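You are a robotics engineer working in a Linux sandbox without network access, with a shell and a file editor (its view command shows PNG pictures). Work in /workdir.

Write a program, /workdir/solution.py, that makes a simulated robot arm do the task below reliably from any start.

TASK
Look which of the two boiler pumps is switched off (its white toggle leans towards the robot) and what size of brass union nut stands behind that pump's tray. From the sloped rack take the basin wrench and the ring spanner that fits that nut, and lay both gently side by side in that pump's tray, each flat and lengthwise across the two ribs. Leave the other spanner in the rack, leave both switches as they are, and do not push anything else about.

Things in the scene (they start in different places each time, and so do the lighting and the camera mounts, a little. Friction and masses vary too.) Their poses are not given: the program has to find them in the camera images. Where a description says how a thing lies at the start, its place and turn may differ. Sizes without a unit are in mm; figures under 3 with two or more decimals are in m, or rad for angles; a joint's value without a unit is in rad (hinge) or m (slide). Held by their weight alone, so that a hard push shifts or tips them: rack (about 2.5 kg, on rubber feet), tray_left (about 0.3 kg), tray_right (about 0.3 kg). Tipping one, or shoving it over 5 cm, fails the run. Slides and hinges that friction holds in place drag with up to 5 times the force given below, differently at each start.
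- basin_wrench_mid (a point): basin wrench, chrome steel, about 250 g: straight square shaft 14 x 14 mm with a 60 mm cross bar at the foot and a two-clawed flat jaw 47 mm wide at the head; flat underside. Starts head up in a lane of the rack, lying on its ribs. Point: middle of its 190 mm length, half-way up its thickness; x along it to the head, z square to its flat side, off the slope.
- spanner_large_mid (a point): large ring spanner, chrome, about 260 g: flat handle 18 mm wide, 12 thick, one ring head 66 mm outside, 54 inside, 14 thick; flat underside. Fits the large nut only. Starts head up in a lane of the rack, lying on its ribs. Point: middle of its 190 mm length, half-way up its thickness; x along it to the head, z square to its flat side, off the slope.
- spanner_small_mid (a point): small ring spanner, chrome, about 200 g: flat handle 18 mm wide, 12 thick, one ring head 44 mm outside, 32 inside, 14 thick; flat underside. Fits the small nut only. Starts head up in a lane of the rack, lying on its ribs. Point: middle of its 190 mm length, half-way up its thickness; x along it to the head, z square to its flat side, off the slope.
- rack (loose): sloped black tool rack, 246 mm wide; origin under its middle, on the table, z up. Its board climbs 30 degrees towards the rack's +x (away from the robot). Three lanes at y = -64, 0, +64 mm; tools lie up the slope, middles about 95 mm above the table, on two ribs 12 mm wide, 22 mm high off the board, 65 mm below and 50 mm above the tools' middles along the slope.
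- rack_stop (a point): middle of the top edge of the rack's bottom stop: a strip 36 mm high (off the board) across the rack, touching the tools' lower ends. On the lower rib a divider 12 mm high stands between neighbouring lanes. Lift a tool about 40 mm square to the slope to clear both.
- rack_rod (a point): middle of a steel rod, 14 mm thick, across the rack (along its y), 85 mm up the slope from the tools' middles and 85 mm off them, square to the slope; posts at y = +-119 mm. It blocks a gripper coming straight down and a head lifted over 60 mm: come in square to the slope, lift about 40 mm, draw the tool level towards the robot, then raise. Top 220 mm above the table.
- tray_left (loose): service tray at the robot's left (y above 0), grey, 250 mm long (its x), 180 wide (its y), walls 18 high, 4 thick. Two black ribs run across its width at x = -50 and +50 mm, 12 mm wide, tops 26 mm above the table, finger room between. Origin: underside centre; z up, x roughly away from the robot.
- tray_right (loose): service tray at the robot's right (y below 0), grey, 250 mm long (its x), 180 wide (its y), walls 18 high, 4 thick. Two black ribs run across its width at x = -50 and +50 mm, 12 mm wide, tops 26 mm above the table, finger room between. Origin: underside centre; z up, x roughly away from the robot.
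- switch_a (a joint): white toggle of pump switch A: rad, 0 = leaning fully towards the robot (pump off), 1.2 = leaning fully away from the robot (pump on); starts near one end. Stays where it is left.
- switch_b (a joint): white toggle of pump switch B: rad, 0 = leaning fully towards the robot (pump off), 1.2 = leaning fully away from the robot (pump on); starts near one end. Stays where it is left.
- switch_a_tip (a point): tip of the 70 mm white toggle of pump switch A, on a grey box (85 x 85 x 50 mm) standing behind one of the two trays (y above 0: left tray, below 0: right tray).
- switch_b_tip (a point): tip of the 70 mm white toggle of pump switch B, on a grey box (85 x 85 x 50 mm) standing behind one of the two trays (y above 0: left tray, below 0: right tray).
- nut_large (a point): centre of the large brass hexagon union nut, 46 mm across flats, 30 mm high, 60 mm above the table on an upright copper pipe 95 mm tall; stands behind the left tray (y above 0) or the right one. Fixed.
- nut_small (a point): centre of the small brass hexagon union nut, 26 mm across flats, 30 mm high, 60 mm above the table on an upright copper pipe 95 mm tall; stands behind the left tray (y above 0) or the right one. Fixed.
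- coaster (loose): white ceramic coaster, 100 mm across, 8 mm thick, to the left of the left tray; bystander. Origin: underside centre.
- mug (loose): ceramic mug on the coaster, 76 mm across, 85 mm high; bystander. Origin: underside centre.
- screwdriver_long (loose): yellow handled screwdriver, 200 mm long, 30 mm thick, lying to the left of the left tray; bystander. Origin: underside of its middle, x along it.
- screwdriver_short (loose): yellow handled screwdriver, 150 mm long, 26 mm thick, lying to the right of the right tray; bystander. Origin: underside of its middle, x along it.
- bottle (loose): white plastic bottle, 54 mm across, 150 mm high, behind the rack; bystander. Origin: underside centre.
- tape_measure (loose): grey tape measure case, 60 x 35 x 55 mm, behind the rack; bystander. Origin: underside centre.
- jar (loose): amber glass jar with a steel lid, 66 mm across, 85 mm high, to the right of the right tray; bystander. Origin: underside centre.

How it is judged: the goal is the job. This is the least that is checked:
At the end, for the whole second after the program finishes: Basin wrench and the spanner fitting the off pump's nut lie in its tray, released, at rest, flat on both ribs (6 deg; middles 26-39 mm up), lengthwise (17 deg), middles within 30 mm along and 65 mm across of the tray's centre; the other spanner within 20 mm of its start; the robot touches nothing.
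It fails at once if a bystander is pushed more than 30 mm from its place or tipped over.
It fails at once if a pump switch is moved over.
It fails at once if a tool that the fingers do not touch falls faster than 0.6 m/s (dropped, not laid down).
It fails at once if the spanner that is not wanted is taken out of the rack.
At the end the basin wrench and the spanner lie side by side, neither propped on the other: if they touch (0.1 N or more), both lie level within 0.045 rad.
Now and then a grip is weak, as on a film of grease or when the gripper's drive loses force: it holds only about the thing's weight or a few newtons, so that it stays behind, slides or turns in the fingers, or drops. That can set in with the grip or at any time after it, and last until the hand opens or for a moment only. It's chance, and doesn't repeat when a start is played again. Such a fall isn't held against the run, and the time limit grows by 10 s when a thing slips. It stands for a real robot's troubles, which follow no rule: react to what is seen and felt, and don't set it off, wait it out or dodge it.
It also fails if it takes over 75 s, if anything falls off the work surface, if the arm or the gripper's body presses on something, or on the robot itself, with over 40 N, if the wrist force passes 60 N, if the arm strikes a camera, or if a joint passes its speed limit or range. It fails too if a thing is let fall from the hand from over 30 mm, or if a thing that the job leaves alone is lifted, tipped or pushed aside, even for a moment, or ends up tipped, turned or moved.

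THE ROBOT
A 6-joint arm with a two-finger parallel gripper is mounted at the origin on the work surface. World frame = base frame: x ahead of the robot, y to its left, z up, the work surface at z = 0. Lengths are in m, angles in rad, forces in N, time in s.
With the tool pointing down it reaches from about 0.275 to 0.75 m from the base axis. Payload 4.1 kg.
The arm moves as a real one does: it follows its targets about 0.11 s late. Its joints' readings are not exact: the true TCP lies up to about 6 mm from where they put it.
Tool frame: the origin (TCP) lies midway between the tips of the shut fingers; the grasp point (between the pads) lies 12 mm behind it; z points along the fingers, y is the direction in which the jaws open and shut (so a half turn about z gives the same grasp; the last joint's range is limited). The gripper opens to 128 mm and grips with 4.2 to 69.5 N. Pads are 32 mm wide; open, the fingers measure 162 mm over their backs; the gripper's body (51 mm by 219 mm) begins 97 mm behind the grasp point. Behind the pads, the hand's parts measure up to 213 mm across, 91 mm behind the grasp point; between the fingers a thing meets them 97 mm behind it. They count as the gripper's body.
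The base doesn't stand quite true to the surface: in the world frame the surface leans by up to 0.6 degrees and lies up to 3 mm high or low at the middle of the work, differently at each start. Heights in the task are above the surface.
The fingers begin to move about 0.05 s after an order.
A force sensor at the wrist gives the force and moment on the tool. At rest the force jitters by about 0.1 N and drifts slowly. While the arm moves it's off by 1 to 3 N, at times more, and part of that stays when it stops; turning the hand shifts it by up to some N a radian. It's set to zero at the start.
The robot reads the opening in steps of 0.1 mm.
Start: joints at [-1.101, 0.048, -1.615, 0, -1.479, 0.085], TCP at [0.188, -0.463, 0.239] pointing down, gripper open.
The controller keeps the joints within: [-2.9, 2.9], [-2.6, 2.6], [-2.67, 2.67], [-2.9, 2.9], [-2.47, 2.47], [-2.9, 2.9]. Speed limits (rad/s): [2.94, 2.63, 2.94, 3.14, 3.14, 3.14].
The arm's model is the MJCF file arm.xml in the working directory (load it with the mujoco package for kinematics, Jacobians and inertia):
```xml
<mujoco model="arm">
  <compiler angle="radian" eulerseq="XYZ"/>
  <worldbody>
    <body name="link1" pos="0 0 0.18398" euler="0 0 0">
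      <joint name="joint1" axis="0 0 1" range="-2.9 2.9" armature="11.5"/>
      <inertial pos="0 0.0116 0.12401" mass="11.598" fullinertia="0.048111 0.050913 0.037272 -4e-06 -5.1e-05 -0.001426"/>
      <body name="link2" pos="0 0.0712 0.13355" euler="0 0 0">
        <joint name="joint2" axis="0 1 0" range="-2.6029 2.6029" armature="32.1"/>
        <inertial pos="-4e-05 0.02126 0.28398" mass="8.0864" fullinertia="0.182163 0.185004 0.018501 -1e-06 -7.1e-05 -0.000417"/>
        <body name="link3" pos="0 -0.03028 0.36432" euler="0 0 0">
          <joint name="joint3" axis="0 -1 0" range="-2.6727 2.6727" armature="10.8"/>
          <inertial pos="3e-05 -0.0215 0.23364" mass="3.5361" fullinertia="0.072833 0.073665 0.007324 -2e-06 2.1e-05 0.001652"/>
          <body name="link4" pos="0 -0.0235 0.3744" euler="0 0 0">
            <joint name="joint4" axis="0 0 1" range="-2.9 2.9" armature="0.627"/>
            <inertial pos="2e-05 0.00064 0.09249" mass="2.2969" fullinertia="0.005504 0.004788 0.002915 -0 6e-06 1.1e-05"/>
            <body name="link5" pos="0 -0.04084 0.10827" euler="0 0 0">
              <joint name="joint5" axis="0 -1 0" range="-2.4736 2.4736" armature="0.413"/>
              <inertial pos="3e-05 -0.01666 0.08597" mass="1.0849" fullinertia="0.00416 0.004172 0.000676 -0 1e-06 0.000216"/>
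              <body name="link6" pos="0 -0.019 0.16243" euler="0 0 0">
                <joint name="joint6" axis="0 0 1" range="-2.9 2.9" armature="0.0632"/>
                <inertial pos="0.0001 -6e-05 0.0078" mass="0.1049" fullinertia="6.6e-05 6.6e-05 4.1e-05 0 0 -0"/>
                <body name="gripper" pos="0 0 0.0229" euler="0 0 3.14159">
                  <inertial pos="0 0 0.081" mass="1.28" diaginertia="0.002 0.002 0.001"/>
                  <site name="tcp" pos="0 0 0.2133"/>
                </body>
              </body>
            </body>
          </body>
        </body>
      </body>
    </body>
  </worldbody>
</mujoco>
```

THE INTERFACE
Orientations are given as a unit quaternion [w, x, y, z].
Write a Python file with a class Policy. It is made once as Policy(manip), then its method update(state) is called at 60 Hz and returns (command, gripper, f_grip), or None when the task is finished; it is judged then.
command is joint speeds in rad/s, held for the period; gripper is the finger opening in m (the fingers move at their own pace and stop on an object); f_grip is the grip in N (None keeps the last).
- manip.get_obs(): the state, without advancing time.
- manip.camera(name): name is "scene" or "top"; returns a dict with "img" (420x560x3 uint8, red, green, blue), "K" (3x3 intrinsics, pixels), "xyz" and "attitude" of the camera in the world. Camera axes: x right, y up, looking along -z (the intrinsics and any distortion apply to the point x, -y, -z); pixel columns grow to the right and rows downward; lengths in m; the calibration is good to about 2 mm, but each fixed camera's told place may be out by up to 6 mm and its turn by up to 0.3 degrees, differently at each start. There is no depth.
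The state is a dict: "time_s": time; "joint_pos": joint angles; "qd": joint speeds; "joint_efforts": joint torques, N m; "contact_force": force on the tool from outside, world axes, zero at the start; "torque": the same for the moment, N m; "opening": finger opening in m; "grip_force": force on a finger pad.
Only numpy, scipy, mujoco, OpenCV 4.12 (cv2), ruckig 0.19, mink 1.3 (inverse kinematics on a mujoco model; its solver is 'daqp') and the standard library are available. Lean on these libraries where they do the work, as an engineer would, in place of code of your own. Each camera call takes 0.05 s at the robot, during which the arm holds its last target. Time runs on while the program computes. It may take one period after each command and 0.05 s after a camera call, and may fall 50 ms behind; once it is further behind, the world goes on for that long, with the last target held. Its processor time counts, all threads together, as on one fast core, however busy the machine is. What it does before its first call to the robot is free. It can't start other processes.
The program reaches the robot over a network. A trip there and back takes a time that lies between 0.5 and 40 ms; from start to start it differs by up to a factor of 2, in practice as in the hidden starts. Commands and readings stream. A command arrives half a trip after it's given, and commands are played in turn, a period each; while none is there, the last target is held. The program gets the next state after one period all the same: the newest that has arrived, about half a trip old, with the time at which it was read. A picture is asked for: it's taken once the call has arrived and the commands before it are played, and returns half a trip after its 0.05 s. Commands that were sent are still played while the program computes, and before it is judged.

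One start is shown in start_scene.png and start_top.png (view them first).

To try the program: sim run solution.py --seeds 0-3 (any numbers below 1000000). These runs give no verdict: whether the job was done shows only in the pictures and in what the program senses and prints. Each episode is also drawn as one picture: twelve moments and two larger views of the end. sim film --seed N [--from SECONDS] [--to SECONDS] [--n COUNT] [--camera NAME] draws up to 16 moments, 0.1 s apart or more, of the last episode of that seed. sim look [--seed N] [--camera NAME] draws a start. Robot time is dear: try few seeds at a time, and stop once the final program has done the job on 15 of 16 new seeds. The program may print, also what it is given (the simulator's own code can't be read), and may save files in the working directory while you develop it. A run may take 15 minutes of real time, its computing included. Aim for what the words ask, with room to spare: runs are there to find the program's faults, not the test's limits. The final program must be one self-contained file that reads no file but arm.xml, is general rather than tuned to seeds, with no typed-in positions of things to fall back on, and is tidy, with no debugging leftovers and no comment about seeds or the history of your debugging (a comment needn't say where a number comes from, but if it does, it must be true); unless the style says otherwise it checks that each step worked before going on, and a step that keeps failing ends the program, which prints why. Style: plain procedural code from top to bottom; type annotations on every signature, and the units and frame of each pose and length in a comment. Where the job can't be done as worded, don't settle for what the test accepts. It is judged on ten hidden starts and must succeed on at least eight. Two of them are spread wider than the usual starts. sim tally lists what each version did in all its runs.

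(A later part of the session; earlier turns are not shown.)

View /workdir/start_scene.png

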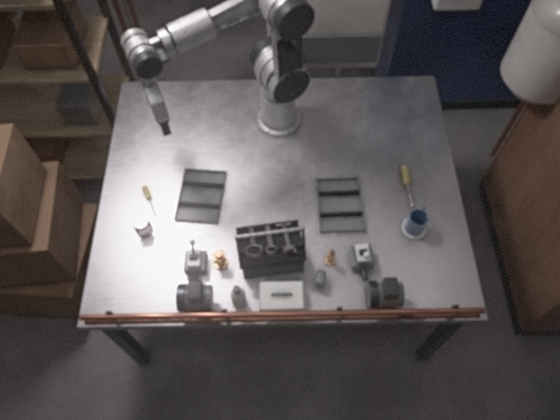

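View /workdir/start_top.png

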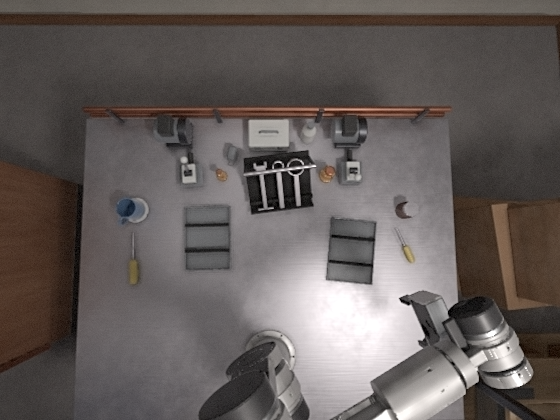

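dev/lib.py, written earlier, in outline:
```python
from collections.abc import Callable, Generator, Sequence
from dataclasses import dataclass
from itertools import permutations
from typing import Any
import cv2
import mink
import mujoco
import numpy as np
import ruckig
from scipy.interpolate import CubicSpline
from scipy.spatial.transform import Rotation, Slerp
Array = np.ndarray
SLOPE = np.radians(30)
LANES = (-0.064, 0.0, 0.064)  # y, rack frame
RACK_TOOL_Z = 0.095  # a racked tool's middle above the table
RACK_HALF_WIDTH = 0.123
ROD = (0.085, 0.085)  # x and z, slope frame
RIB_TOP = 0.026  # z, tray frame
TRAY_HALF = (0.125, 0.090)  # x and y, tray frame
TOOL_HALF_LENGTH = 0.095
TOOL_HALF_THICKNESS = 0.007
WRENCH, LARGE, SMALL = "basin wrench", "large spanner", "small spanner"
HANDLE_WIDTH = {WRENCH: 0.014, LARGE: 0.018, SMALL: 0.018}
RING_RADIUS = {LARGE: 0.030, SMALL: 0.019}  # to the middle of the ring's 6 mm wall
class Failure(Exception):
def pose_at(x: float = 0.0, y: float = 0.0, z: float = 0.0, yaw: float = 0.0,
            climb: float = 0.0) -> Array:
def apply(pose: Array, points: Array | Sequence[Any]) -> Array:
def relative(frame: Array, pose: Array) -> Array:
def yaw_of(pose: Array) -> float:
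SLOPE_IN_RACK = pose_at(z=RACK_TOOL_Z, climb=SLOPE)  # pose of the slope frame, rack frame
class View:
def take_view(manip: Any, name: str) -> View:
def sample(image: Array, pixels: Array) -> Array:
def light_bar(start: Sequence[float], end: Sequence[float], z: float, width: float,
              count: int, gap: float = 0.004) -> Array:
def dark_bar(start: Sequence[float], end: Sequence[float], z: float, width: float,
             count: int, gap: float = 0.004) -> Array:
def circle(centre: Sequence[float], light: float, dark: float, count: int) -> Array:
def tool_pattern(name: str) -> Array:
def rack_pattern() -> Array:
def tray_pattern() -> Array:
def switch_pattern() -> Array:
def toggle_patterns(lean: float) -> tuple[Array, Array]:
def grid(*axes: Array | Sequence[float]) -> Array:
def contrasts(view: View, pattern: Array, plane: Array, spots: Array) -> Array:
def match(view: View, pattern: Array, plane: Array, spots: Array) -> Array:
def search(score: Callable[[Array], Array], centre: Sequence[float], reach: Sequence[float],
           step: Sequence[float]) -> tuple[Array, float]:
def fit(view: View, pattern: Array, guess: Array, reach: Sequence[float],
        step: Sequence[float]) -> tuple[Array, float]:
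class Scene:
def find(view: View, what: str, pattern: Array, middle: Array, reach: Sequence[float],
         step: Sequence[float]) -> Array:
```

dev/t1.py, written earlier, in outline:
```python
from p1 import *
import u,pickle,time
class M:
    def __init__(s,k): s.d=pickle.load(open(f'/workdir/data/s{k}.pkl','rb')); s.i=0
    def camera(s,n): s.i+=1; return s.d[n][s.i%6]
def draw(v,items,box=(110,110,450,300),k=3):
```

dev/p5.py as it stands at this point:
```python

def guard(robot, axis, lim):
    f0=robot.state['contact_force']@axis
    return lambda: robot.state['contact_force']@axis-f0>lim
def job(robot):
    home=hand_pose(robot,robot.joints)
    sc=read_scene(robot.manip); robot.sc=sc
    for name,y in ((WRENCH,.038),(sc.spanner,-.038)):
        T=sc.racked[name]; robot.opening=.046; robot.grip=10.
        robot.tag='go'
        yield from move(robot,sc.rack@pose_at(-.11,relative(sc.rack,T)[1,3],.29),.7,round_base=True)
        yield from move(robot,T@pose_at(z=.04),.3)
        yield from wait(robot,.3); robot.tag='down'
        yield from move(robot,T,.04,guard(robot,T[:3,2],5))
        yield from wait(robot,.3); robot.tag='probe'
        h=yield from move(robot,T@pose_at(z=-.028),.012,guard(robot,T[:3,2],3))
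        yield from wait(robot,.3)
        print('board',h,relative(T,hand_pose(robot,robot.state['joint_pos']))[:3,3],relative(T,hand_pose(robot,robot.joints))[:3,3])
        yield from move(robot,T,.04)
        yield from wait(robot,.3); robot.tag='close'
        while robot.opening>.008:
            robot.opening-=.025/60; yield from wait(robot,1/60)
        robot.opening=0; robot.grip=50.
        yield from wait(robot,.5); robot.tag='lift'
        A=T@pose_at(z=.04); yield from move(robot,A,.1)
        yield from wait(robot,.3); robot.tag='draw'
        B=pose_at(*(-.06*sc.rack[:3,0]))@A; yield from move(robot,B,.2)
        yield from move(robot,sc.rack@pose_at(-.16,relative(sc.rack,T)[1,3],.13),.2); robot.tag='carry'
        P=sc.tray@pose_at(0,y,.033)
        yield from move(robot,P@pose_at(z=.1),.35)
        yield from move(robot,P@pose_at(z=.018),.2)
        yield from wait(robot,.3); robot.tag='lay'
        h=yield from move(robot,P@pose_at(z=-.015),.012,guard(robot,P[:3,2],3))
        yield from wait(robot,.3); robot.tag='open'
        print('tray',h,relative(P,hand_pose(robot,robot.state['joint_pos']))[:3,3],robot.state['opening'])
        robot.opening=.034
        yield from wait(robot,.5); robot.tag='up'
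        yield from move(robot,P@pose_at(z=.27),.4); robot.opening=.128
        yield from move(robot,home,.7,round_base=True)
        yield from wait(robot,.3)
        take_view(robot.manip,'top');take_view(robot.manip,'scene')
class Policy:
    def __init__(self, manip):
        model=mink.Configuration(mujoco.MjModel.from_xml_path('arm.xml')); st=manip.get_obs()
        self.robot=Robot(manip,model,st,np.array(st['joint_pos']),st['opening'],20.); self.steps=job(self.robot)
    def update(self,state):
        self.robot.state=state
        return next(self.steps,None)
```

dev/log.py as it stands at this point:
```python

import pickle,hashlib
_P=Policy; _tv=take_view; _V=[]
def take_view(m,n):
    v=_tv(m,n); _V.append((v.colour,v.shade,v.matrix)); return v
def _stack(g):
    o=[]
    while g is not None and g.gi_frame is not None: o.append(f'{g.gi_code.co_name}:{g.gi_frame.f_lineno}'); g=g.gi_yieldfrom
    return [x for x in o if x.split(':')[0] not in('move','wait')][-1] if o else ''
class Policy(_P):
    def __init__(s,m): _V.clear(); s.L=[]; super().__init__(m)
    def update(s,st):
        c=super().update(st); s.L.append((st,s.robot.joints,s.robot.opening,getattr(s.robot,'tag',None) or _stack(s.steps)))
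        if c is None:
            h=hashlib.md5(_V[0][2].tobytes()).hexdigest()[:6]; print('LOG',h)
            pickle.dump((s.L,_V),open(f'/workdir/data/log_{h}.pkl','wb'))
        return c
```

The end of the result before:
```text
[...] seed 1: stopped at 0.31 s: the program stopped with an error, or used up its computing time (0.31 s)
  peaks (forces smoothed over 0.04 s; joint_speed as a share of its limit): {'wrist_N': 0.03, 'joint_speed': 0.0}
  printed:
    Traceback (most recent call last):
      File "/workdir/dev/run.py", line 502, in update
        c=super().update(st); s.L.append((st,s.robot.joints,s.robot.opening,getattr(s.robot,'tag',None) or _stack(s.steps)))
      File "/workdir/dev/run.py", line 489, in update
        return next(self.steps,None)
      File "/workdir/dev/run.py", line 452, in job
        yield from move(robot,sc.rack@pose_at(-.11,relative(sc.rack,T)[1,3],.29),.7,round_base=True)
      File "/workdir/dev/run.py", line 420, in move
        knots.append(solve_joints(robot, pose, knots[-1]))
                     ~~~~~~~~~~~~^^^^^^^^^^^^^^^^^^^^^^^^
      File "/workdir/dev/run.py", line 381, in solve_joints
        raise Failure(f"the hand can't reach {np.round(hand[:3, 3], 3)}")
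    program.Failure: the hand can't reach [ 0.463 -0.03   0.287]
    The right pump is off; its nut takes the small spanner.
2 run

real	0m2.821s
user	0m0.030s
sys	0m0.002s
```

```bash
cd /workdir/dev; ln -sf ../arm.xml .; sed -i 's/pose_at(z=-FINGERTIP, climb=np.pi)  # pose of the model.s tcp site, hand frame/pose_at(z=-FINGERTIP, yaw=np.pi, climb=np.pi)  # the tcp site'"'"'s pose, hand frame/' p4.py; cat p1.py p2.py p4.py p5.py > lib.py; cat > t4.py <<'E'
from lib import *
from t1 import M,f
np.set_printoptions(suppress=True,precision=2,linewidth=200)
for s in (0,10,18,22):
    m=M(s); st=dict(m.d['st']); m.get_obs=lambda:st; p=Policy(m); Q=[]
    print(f(hand_pose(p.robot,p.robot.joints)))
    while (c:=p.update(st)) is not None: st['joint_pos']=st['joint_pos']+c[0]/60; Q.append(st['joint_pos'])
    print(len(Q)/60,np.min(Q,0),np.max(Q,0))
E
python t4.py | grep -v -E "board|tray" &&  cat p1.py p2.py p4.py p5.py log.py > run.py
```

```text
[ 188. -463.  -68.]
The right pump is off; its nut takes the large spanner.
42.21666666666667 [-1.1  -0.26 -2.28 -0.26 -1.59 -0.43] [ 0.18  0.29 -1.48  0.   -0.43  0.48]
[ 188. -463.  -68.]
The left pump is off; its nut takes the large spanner.
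44.45 [-1.1  -0.71 -2.58 -0.59 -1.6   0.08] [ 0.9   0.41 -1.32  0.   -0.46  1.08]
[ 187. -463.  -68.]
The right pump is off; its nut takes the large spanner.
43.0 [-1.1  -0.23 -2.31 -0.69 -1.59 -0.67] [ 0.55  0.28 -1.49  0.   -0.65  1.5 ]
[ 188. -463.  -68.]
The right pump is off; its nut takes the small spanner.
42.06666666666667 [-1.1  -0.65 -2.49 -0.   -1.59 -0.84] [ 0.31  0.23 -1.55  0.42 -0.53  0.08]
```

```bash
cd /workdir; time sim run dev/run.py --seeds 0-2
```

```text
seed 0: ran (39.39 s, 0.33 s of it while the program computed)
  peaks (forces smoothed over 0.04 s; joint_speed as a share of its limit): {'wrist_N': 32.34, 'joint_speed': 0.48}
  printed:
    The right pump is off; its nut takes the large spanner.
    board True [ 0.00067659 -0.00014911 -0.0143875 ] [-6.78081829e-06  3.75735343e-07 -1.51269471e-02]
    tray True [ 1.20903126e-04 -7.27162389e-05  1.25162452e-03] 0.013832
    board True [ 6.83779384e-04 -7.69526162e-05 -1.49590749e-02] [ 3.54258844e-11 -1.19474611e-10 -1.57249785e-02]
    tray True [ 3.62333390e-05 -5.56892926e-05  1.02511286e-03] 0.017689
    LOG 24750d
seed 1: ran (41.88 s, 0.38 s of it while the program computed)
  peaks (forces smoothed over 0.04 s; joint_speed as a share of its limit): {'wrist_N': 51.34, 'joint_speed': 0.51}
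  printed:
    The right pump is off; its nut takes the small spanner.
    board True [ 1.48535497e-03 -5.74823744e-05 -1.47999328e-02] [-7.28722997e-06 -6.19897393e-07 -1.61269440e-02]
    tray True [ 0.00061558 -0.00060359 -0.01205222] 0.00039900000000000005
    board True [ 1.60750522e-03  1.67155325e-05 -1.56875054e-02] [-8.06539589e-06  1.18453677e-06 -1.69271827e-02]
    tray True [ 0.00054999 -0.00068773  0.00577246] 0.017689
    LOG 0fbe0c
seed 2: ran (41.29 s, 0.35 s of it while the program computed)
  peaks (forces smoothed over 0.04 s; joint_speed as a share of its limit): {'wrist_N': 35.33, 'joint_speed': 0.51}
  printed:
    The left pump is off; its nut takes the large spanner.
    board True [ 0.00082274  0.00026637 -0.01450171] [ 1.33241307e-10 -3.01735026e-11 -1.55249786e-02]
    tray True [0.00017566 0.00011307 0.00143506] 0.013832
    board True [ 0.00091563  0.00021122 -0.01530404] [ 2.05150674e-10 -5.86776461e-11 -1.63249786e-02]
    tray True [1.83952728e-04 8.88056859e-05 1.39093095e-03] 0.017822
    LOG 2dec80
seed 0 drawn, picture: /workdir/pics/film_29_0.png
seed 1 drawn, picture: /workdir/pics/film_29_1.png
seed 2 drawn, picture: /workdir/pics/film_29_2.png
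3 run

real	0m51.772s
user	0m0.026s
sys	0m0.010s
```

```bash
cd /workdir/dev; python -c "import matplotlib" ; cat > pl.py <<'E'
import pickle,sys,numpy as np,cv2
L,V=pickle.load(open(f'/workdir/data/log_{sys.argv[1]}.pkl','rb'))
t=np.array([l[0]['time_s'] for l in L]); a,b=(float(sys.argv[2]),float(sys.argv[3])) if len(sys.argv)>2 else (0,t[-1])
W=1900;H=330;im=np.full((H*4,W,3),255,'u1'); X=(t-a)/(b-a)*W
for r,(Y,lo,hi,g) in enumerate(((np.array([l[0]['contact_force'] for l in L]),-6,8,2),(np.array([l[0]['torque'] for l in L]),-.8,.8,.2),(np.array([[l[0]['opening']*1e3,l[2]*1e3] for l in L]),0,60,10),(np.array([[l[0]['grip_force']] for l in L]),0,80,10))):
    y=lambda v:r*H+(hi-np.clip(v,lo,hi))/(hi-lo)*(H-10)
    for v in np.arange(lo,hi,g): cv2.line(im,(0,int(y(v))),(W,int(y(v))),(215,)*3); cv2.putText(im,'%.1f'%v,(0,int(y(v))),0,.4,(0,0,0))
    for k in range(Y.shape[1]): cv2.polylines(im,[np.c_[X,y(Y[:,k])].astype('i4')],0,[(0,0,255),(0,160,0),(255,0,0)][k])
n=0
for i in range(1,len(L)):
    if L[i][3]!=L[i-1][3] and 0<X[i]<W: n+=1; cv2.line(im,(int(X[i]),0),(int(X[i]),4*H),(200,)*3); cv2.putText(im,'%s %.1f'%(L[i][3],t[i]),(int(X[i]),3*H+15+n%8*14),0,.4,(0,0,0))
cv2.imwrite('/workdir/pics/p.png',im)
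E
python pl.py 0fbe0c; python - <<'E'
import pickle,numpy as np
np.set_printoptions(suppress=True,precision=2,linewidth=200)
L,V=pickle.load(open('/workdir/data/log_0fbe0c.pkl','rb'))
for tag,sl in(('probe',slice(-36,None,2)),('close',slice(25,None,3))):
  for l in [l for l in L if l[3]==tag and l[0]['time_s']<20][sl]: s=l[0]; print(tag,s['time_s'],s['contact_force'],s['torque'],round(s['opening']*1e3,1),round(l[2]*1e3,1),round(s['grip_force'],1))
E
```

View /workdir/pics/p.png

View /workdir/pics/film_29_1.png

```text
probe 6.8833 [ 0.47  0.8  -0.42] [-0.11  0.61  0.01] 46.0 46.0 0.0
probe 6.9167 [-0.67  1.   -0.53] [-0.1   0.63  0.01] 46.0 46.0 0.0
probe 6.95 [-0.79  0.91  0.04] [-0.11  0.63  0.01] 46.0 46.0 0.0
probe 6.9833 [-0.2   0.41 -0.32] [-0.11  0.65  0.01] 46.0 46.0 0.0
probe 7.0167 [-0.03  0.39 -0.04] [-0.11  0.64  0.01] 46.0 46.0 0.0
probe 7.05 [ 0.56  0.51 -0.51] [-0.11  0.63  0.01] 46.0 46.0 0.0
probe 7.0833 [-0.22  0.63  0.62] [-0.11  0.62  0.01] 46.0 46.0 0.0
probe 7.1167 [-0.8   1.61  0.67] [-0.11  0.62  0.01] 46.0 46.0 0.0
probe 7.15 [-0.42  1.51  0.52] [-0.11  0.62  0.01] 46.0 46.0 0.0
probe 7.1833 [-0.91  0.75 -0.17] [-0.1   0.62  0.01] 46.0 46.0 0.0
probe 7.2167 [-0.13  0.89  0.29] [-0.1   0.62  0.01] 46.0 46.0 0.0
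probe 7.25 [-0.28  0.43  0.45] [-0.1   0.61  0.01] 46.0 46.0 0.0
probe 7.2833 [0.12 0.33 0.44] [-0.11  0.6   0.01] 46.0 46.0 0.0
probe 7.3167 [-0.21  0.19  0.51] [-0.11  0.61  0.01] 46.0 46.0 0.0
probe 7.35 [-0.59  0.16  0.45] [-0.11  0.61  0.01] 46.0 46.0 0.0
probe 7.3833 [-0.33  0.35  0.33] [-0.11  0.62  0.  ] 46.0 46.0 0.0
probe 7.4167 [-0.23  0.35  0.  ] [-0.11  0.62  0.01] 46.0 46.0 0.0
probe 7.45 [0.11 0.6  0.41] [-0.11  0.63  0.01] 46.0 46.0 0.0
close 7.9 [-0.08  0.63  0.22] [-0.11  0.62  0.02] 37.8 35.2 0.0
close 7.95 [-0.05  0.59  0.18] [-0.1   0.62  0.01] 36.6 33.9 0.0
close 8.0 [-0.08  0.76  0.44] [-0.1   0.62  0.01] 35.4 32.7 0.0
close 8.05 [-0.07  0.83  0.28] [-0.11  0.62  0.  ] 34.0 31.4 0.0
close 8.1 [-0.07  0.55  0.37] [-0.11  0.62  0.01] 32.9 30.2 0.0
close 8.15 [-0.41 -0.43 -0.02] [-0.33  0.72 -0.1 ] 31.5 28.9 0.5
close 8.2 [-0.51 -1.05 -0.51] [-0.5   0.8  -0.22] 30.3 27.7 0.9
close 8.25 [-0.81 -1.39 -0.48] [-0.5   0.81 -0.21] 29.1 26.4 0.9
close 8.3 [-0.77 -1.44 -0.21] [-0.53  0.8  -0.21] 27.8 25.2 1.0
close 8.35 [-0.67 -1.55 -0.5 ] [-0.54  0.82 -0.21] 26.6 23.9 1.0
close 8.4 [-0.46 -1.43 -0.58] [-0.52  0.83 -0.2 ] 25.4 22.7 1.0
close 8.45 [-0.47 -1.19 -0.93] [-0.5   0.82 -0.19] 24.1 21.4 0.9
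close 8.5 [-0.24 -1.15 -0.83] [-0.48  0.83 -0.18] 22.9 20.2 0.9
close 8.55 [-0.46 -0.98 -0.82] [-0.47  0.83 -0.17] 21.5 18.9 0.8
close 8.6 [-0.58 -0.88 -1.15] [-0.45  0.83 -0.16] 20.3 17.7 0.8
close 8.65 [-0.5  -0.98 -1.18] [-0.45  0.84 -0.15] 19.2 16.4 0.8
close 8.7 [-0.59 -0.91 -1.1 ] [-0.45  0.84 -0.15] 17.8 15.2 0.8
close 8.75 [-0.34 -0.99 -1.1 ] [-0.44  0.83 -0.14] 16.6 13.9 0.8
close 8.8 [-0.59 -0.89 -1.42] [-0.44  0.84 -0.14] 15.3 12.7 0.7
close 8.85 [-0.45 -0.21 -1.24] [-0.31  0.86 -0.04] 14.1 11.4 2.5
close 8.9 [-0.16  0.71 -1.38] [-0.16  0.83  0.04] 14.0 10.2 10.0
close 8.95 [-0.17  0.64 -1.58] [-0.16  0.83  0.05] 14.0 8.9 10.0
close 9.0 [-0.18  0.53 -1.39] [-0.16  0.83  0.04] 14.0 7.7 10.0
close 9.05 [-0.49 -0.22 -0.33] [-0.34  0.76 -0.01] 13.8 0.0 28.1
close 9.1 [-0.81  0.25 -0.17] [-0.26  0.78  0.03] 14.0 0.0 10.5
close 9.15 [-0.46  0.27 -0.08] [-0.25  0.78  0.04] 14.0 0.0 9.3
close 9.2 [-0.71  0.26 -0.25] [-0.26  0.77  0.03] 14.0 0.0 9.1
close 9.25 [-0.47  0.32 -0.18] [-0.25  0.78  0.02] 14.0 0.0 9.1
close 9.3 [-0.6   0.18  0.03] [-0.25  0.76  0.04] 14.0 0.0 9.1
close 9.35 [-0.68  0.05 -0.12] [-0.24  0.77  0.04] 14.0 0.0 9.1
close 9.4 [-0.6   0.12 -0.21] [-0.25  0.76  0.04] 14.0 0.0 9.1
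close 9.45 [-0.72  0.07  0.07] [-0.27  0.77  0.04] 14.0 0.0 9.1
close 9.5 [-0.64  0.33 -0.18] [-0.26  0.77  0.03] 14.0 0.0 9.1
Traceback (most recent call last):
  File "<string>", line 1, in <module>
    import matplotlib
ModuleNotFoundError: No module named 'matplotlib'
```

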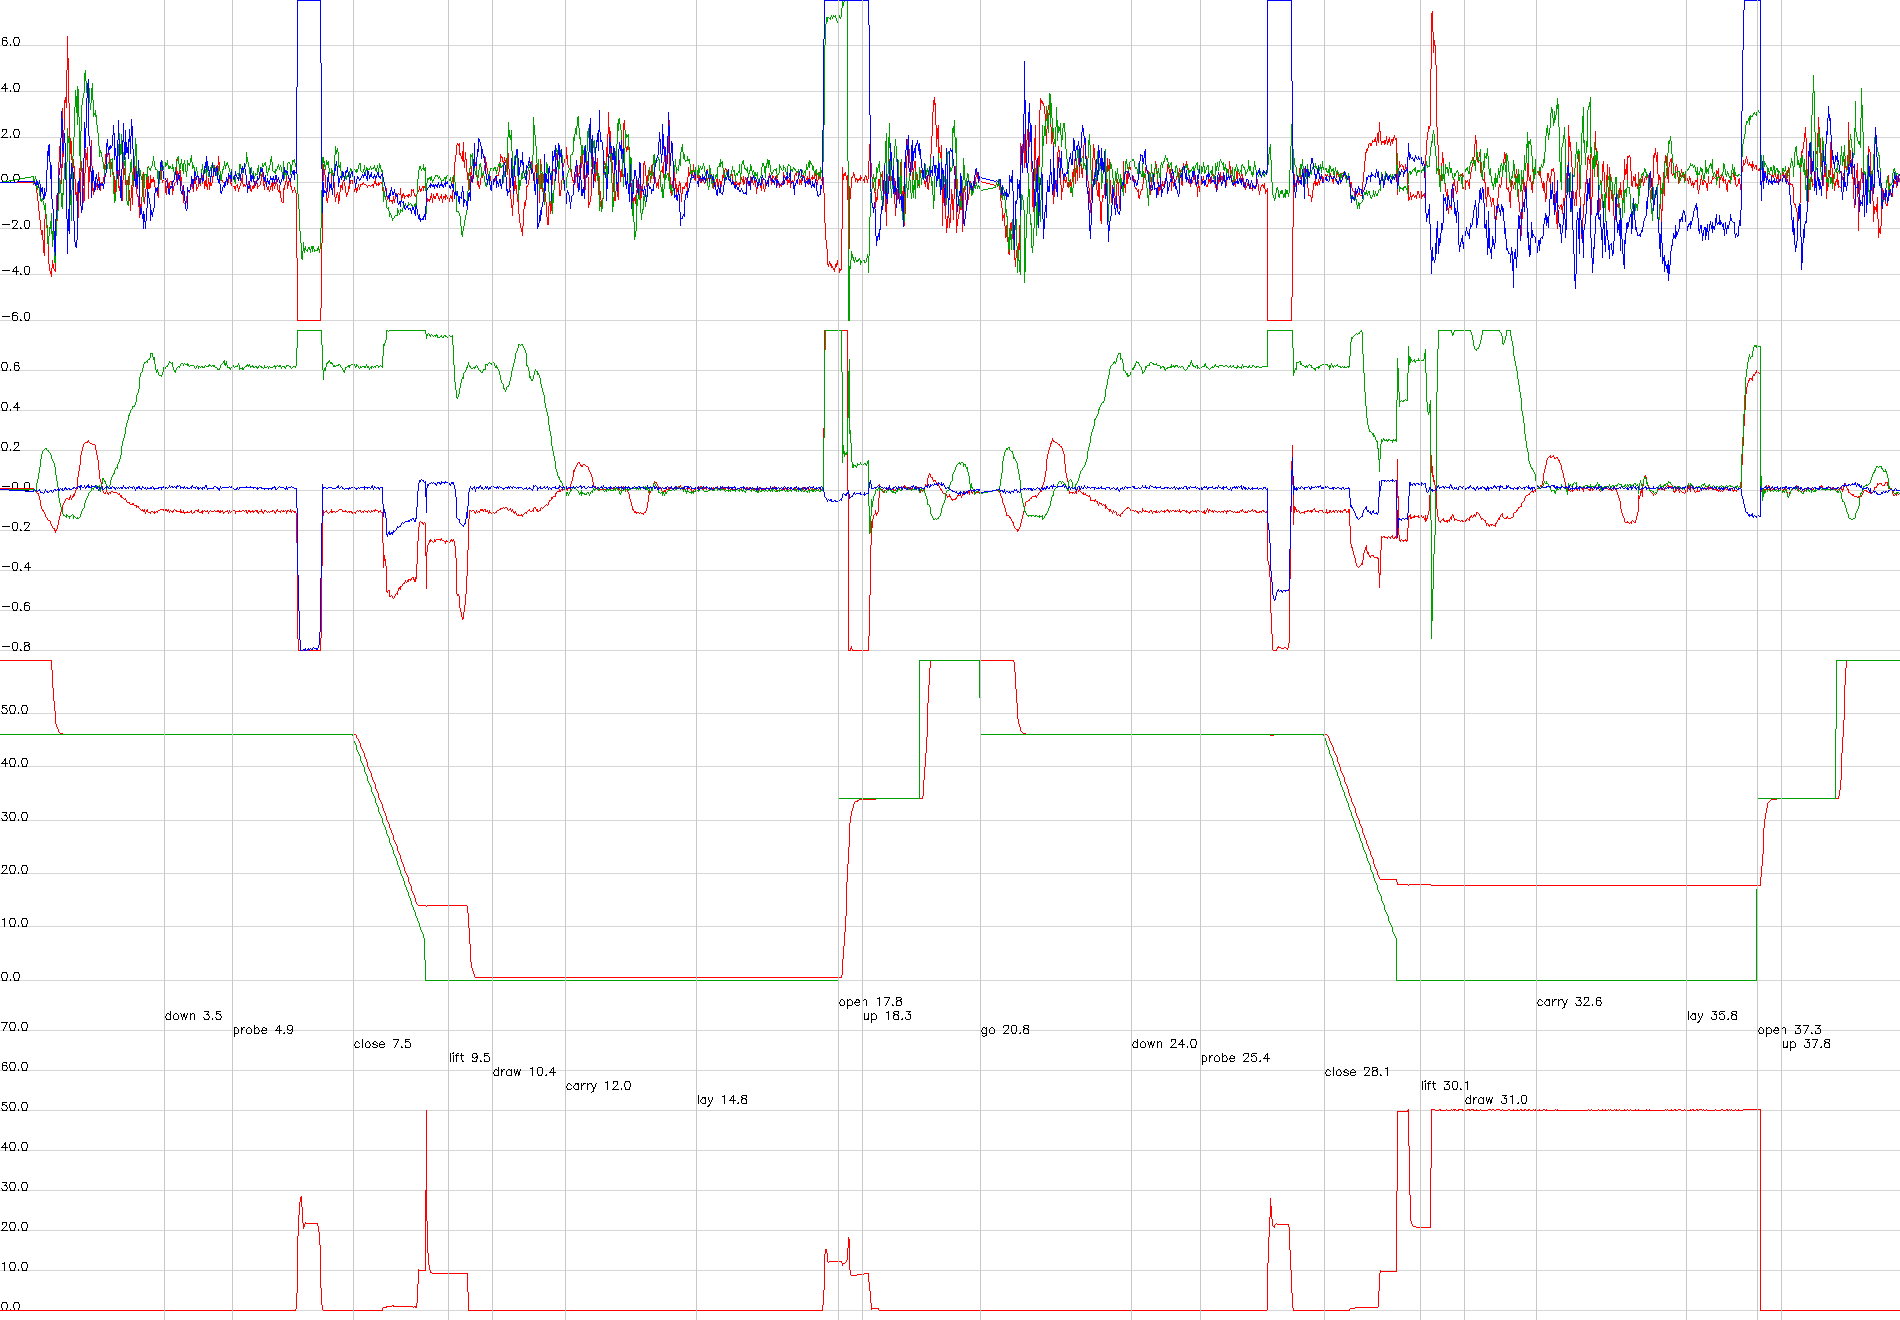

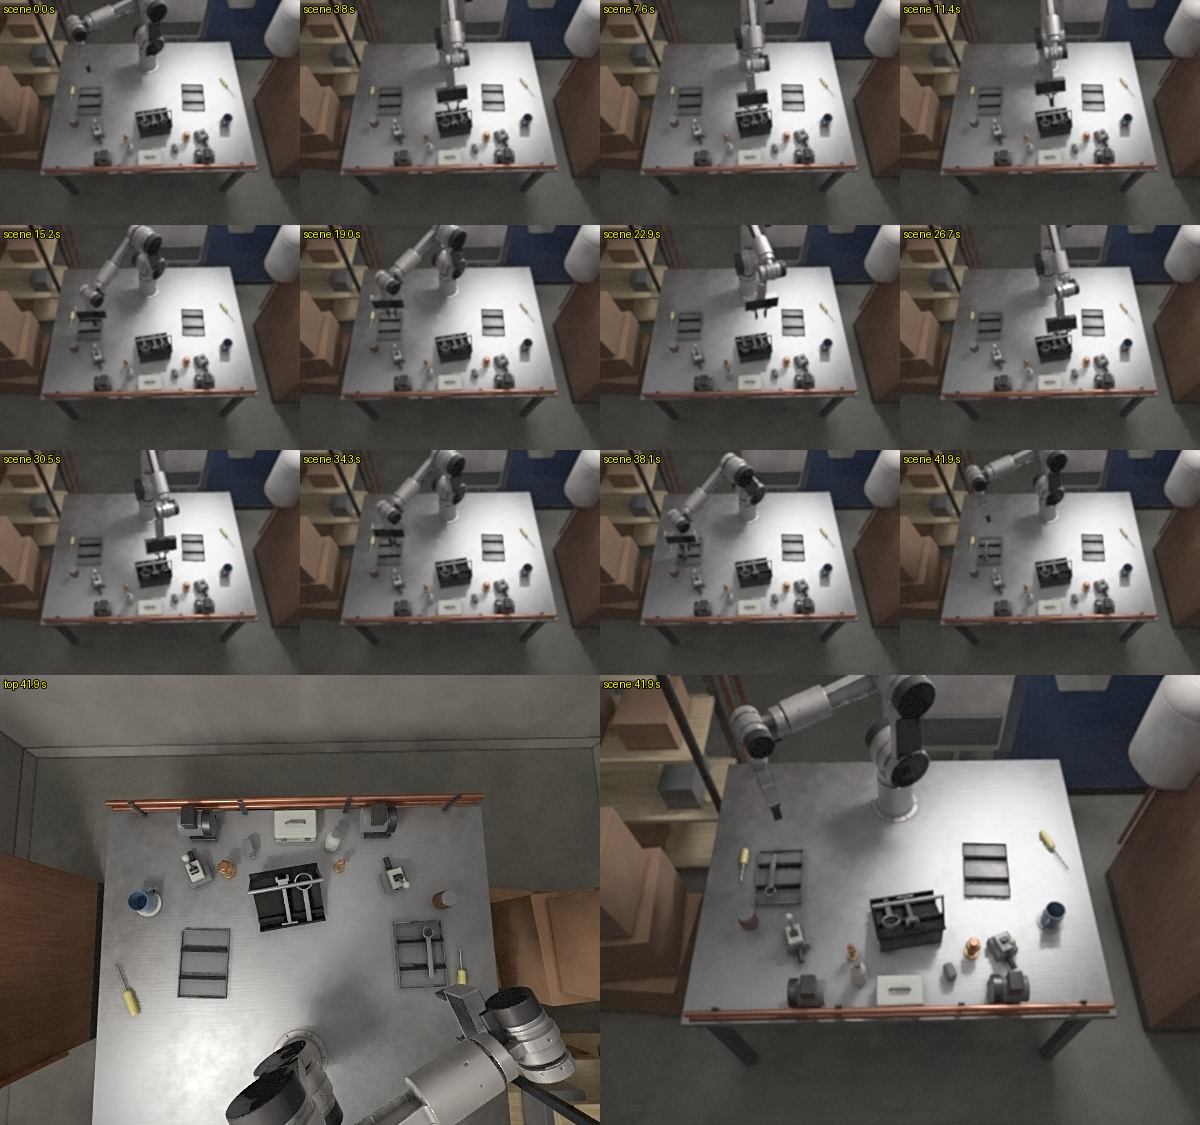

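```bash
cd /workdir/dev; python - <<'E'
s=open('p5.py').read()
a=s.index("        yield from wait(robot,.3); robot.tag='probe'"); b=s.index("        yield from move(robot,home")
s=s[:a]+'''        robot.opening=0; robot.grip=35.
        yield from wait(robot,.6); robot.tag='lift'
        A=pose_at(z=.04)@T; yield from move(robot,A,.1)
        rg=np.random.default_rng(int(T[0,3]*1e6)); td=robot.state['time_s']+(rg.uniform(.9,2.9) if name==WRENCH else rg.uniform(.2,1.6))
        H=lambda: robot.state['time_s']>td
        P=sc.tray@pose_at(0,y,.13)
        for G,v in((pose_at(*(-.08*sc.rack[:3,0]))@A,.25),(sc.rack@pose_at(-.16,relative(sc.rack,T)[1,3],.13),.25),(P,.35)):
            if (yield from move(robot,G,v,H)): break
        robot.opening=.04; yield from wait(robot,.5)
        h=hand_pose(robot,robot.joints); yield from move(robot,pose_at(h[0,3]-.02,h[1,3],.3,yaw_of(h)),.4); robot.opening=.128
'''+s[b:]
open('drop5.py','w').write(s)
E
cat p1.py p2.py p4.py drop5.py log.py > run.py; cd ..; sim run dev/run.py --seeds 12-17 | grep -E "^seed.*ran|LOG|peaks|Fail" | tee dev/drop.txt; cd dev; cat > show.py <<'E'
from lib import *
import pickle,sys,u
def orth(v,z=.02,r=.002):
    X,Y=np.meshgrid(np.arange(.72,.18,-r),np.arange(.48,-.48,-r),indexing='ij'); return sample(v[0],v[2]@np.stack([X,Y,X*0+z,X*0+1],1))
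ims=[]
for h in sys.argv[1:]:
    L,V=pickle.load(open(f'/workdir/data/log_{h}.pkl','rb'))
    for k in(0,1): a,b=orth(V[k]),orth(V[-2+k]); ims+=[b,128+(np.log(b+15)-np.log(a+15))*300]
u.save(ims,4)
E
python show.py $(awk '/LOG/{print $2}' drop.txt) 2dec80
```

View /workdir/pics/v.png

```text
seed 12: ran (21.66 s, 0.36 s of it while the program computed)
  peaks (forces smoothed over 0.04 s; joint_speed as a share of its limit): {'wrist_N': 3.75, 'joint_speed': 0.51}
    LOG c71841
seed 13: ran (22.35 s, 0.37 s of it while the program computed)
  peaks (forces smoothed over 0.04 s; joint_speed as a share of its limit): {'wrist_N': 3.63, 'joint_speed': 0.53}
    LOG 2ee040
seed 14: ran (21.81 s, 0.38 s of it while the program computed)
  peaks (forces smoothed over 0.04 s; joint_speed as a share of its limit): {'wrist_N': 3.29, 'joint_speed': 0.55}
    LOG a3bcd1
seed 15: ran (23.05 s, 0.36 s of it while the program computed)
  peaks (forces smoothed over 0.04 s; joint_speed as a share of its limit): {'wrist_N': 4.6, 'joint_speed': 0.5}
    LOG 7dc982
seed 16: ran (21.55 s, 0.36 s of it while the program computed)
  peaks (forces smoothed over 0.04 s; joint_speed as a share of its limit): {'wrist_N': 4.06, 'joint_speed': 0.54}
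    LOG b59f17
seed 17: ran (20.86 s, 0.36 s of it while the program computed)
  peaks (forces smoothed over 0.04 s; joint_speed as a share of its limit): {'wrist_N': 3.84, 'joint_speed': 0.52}
    LOG 89488b
```

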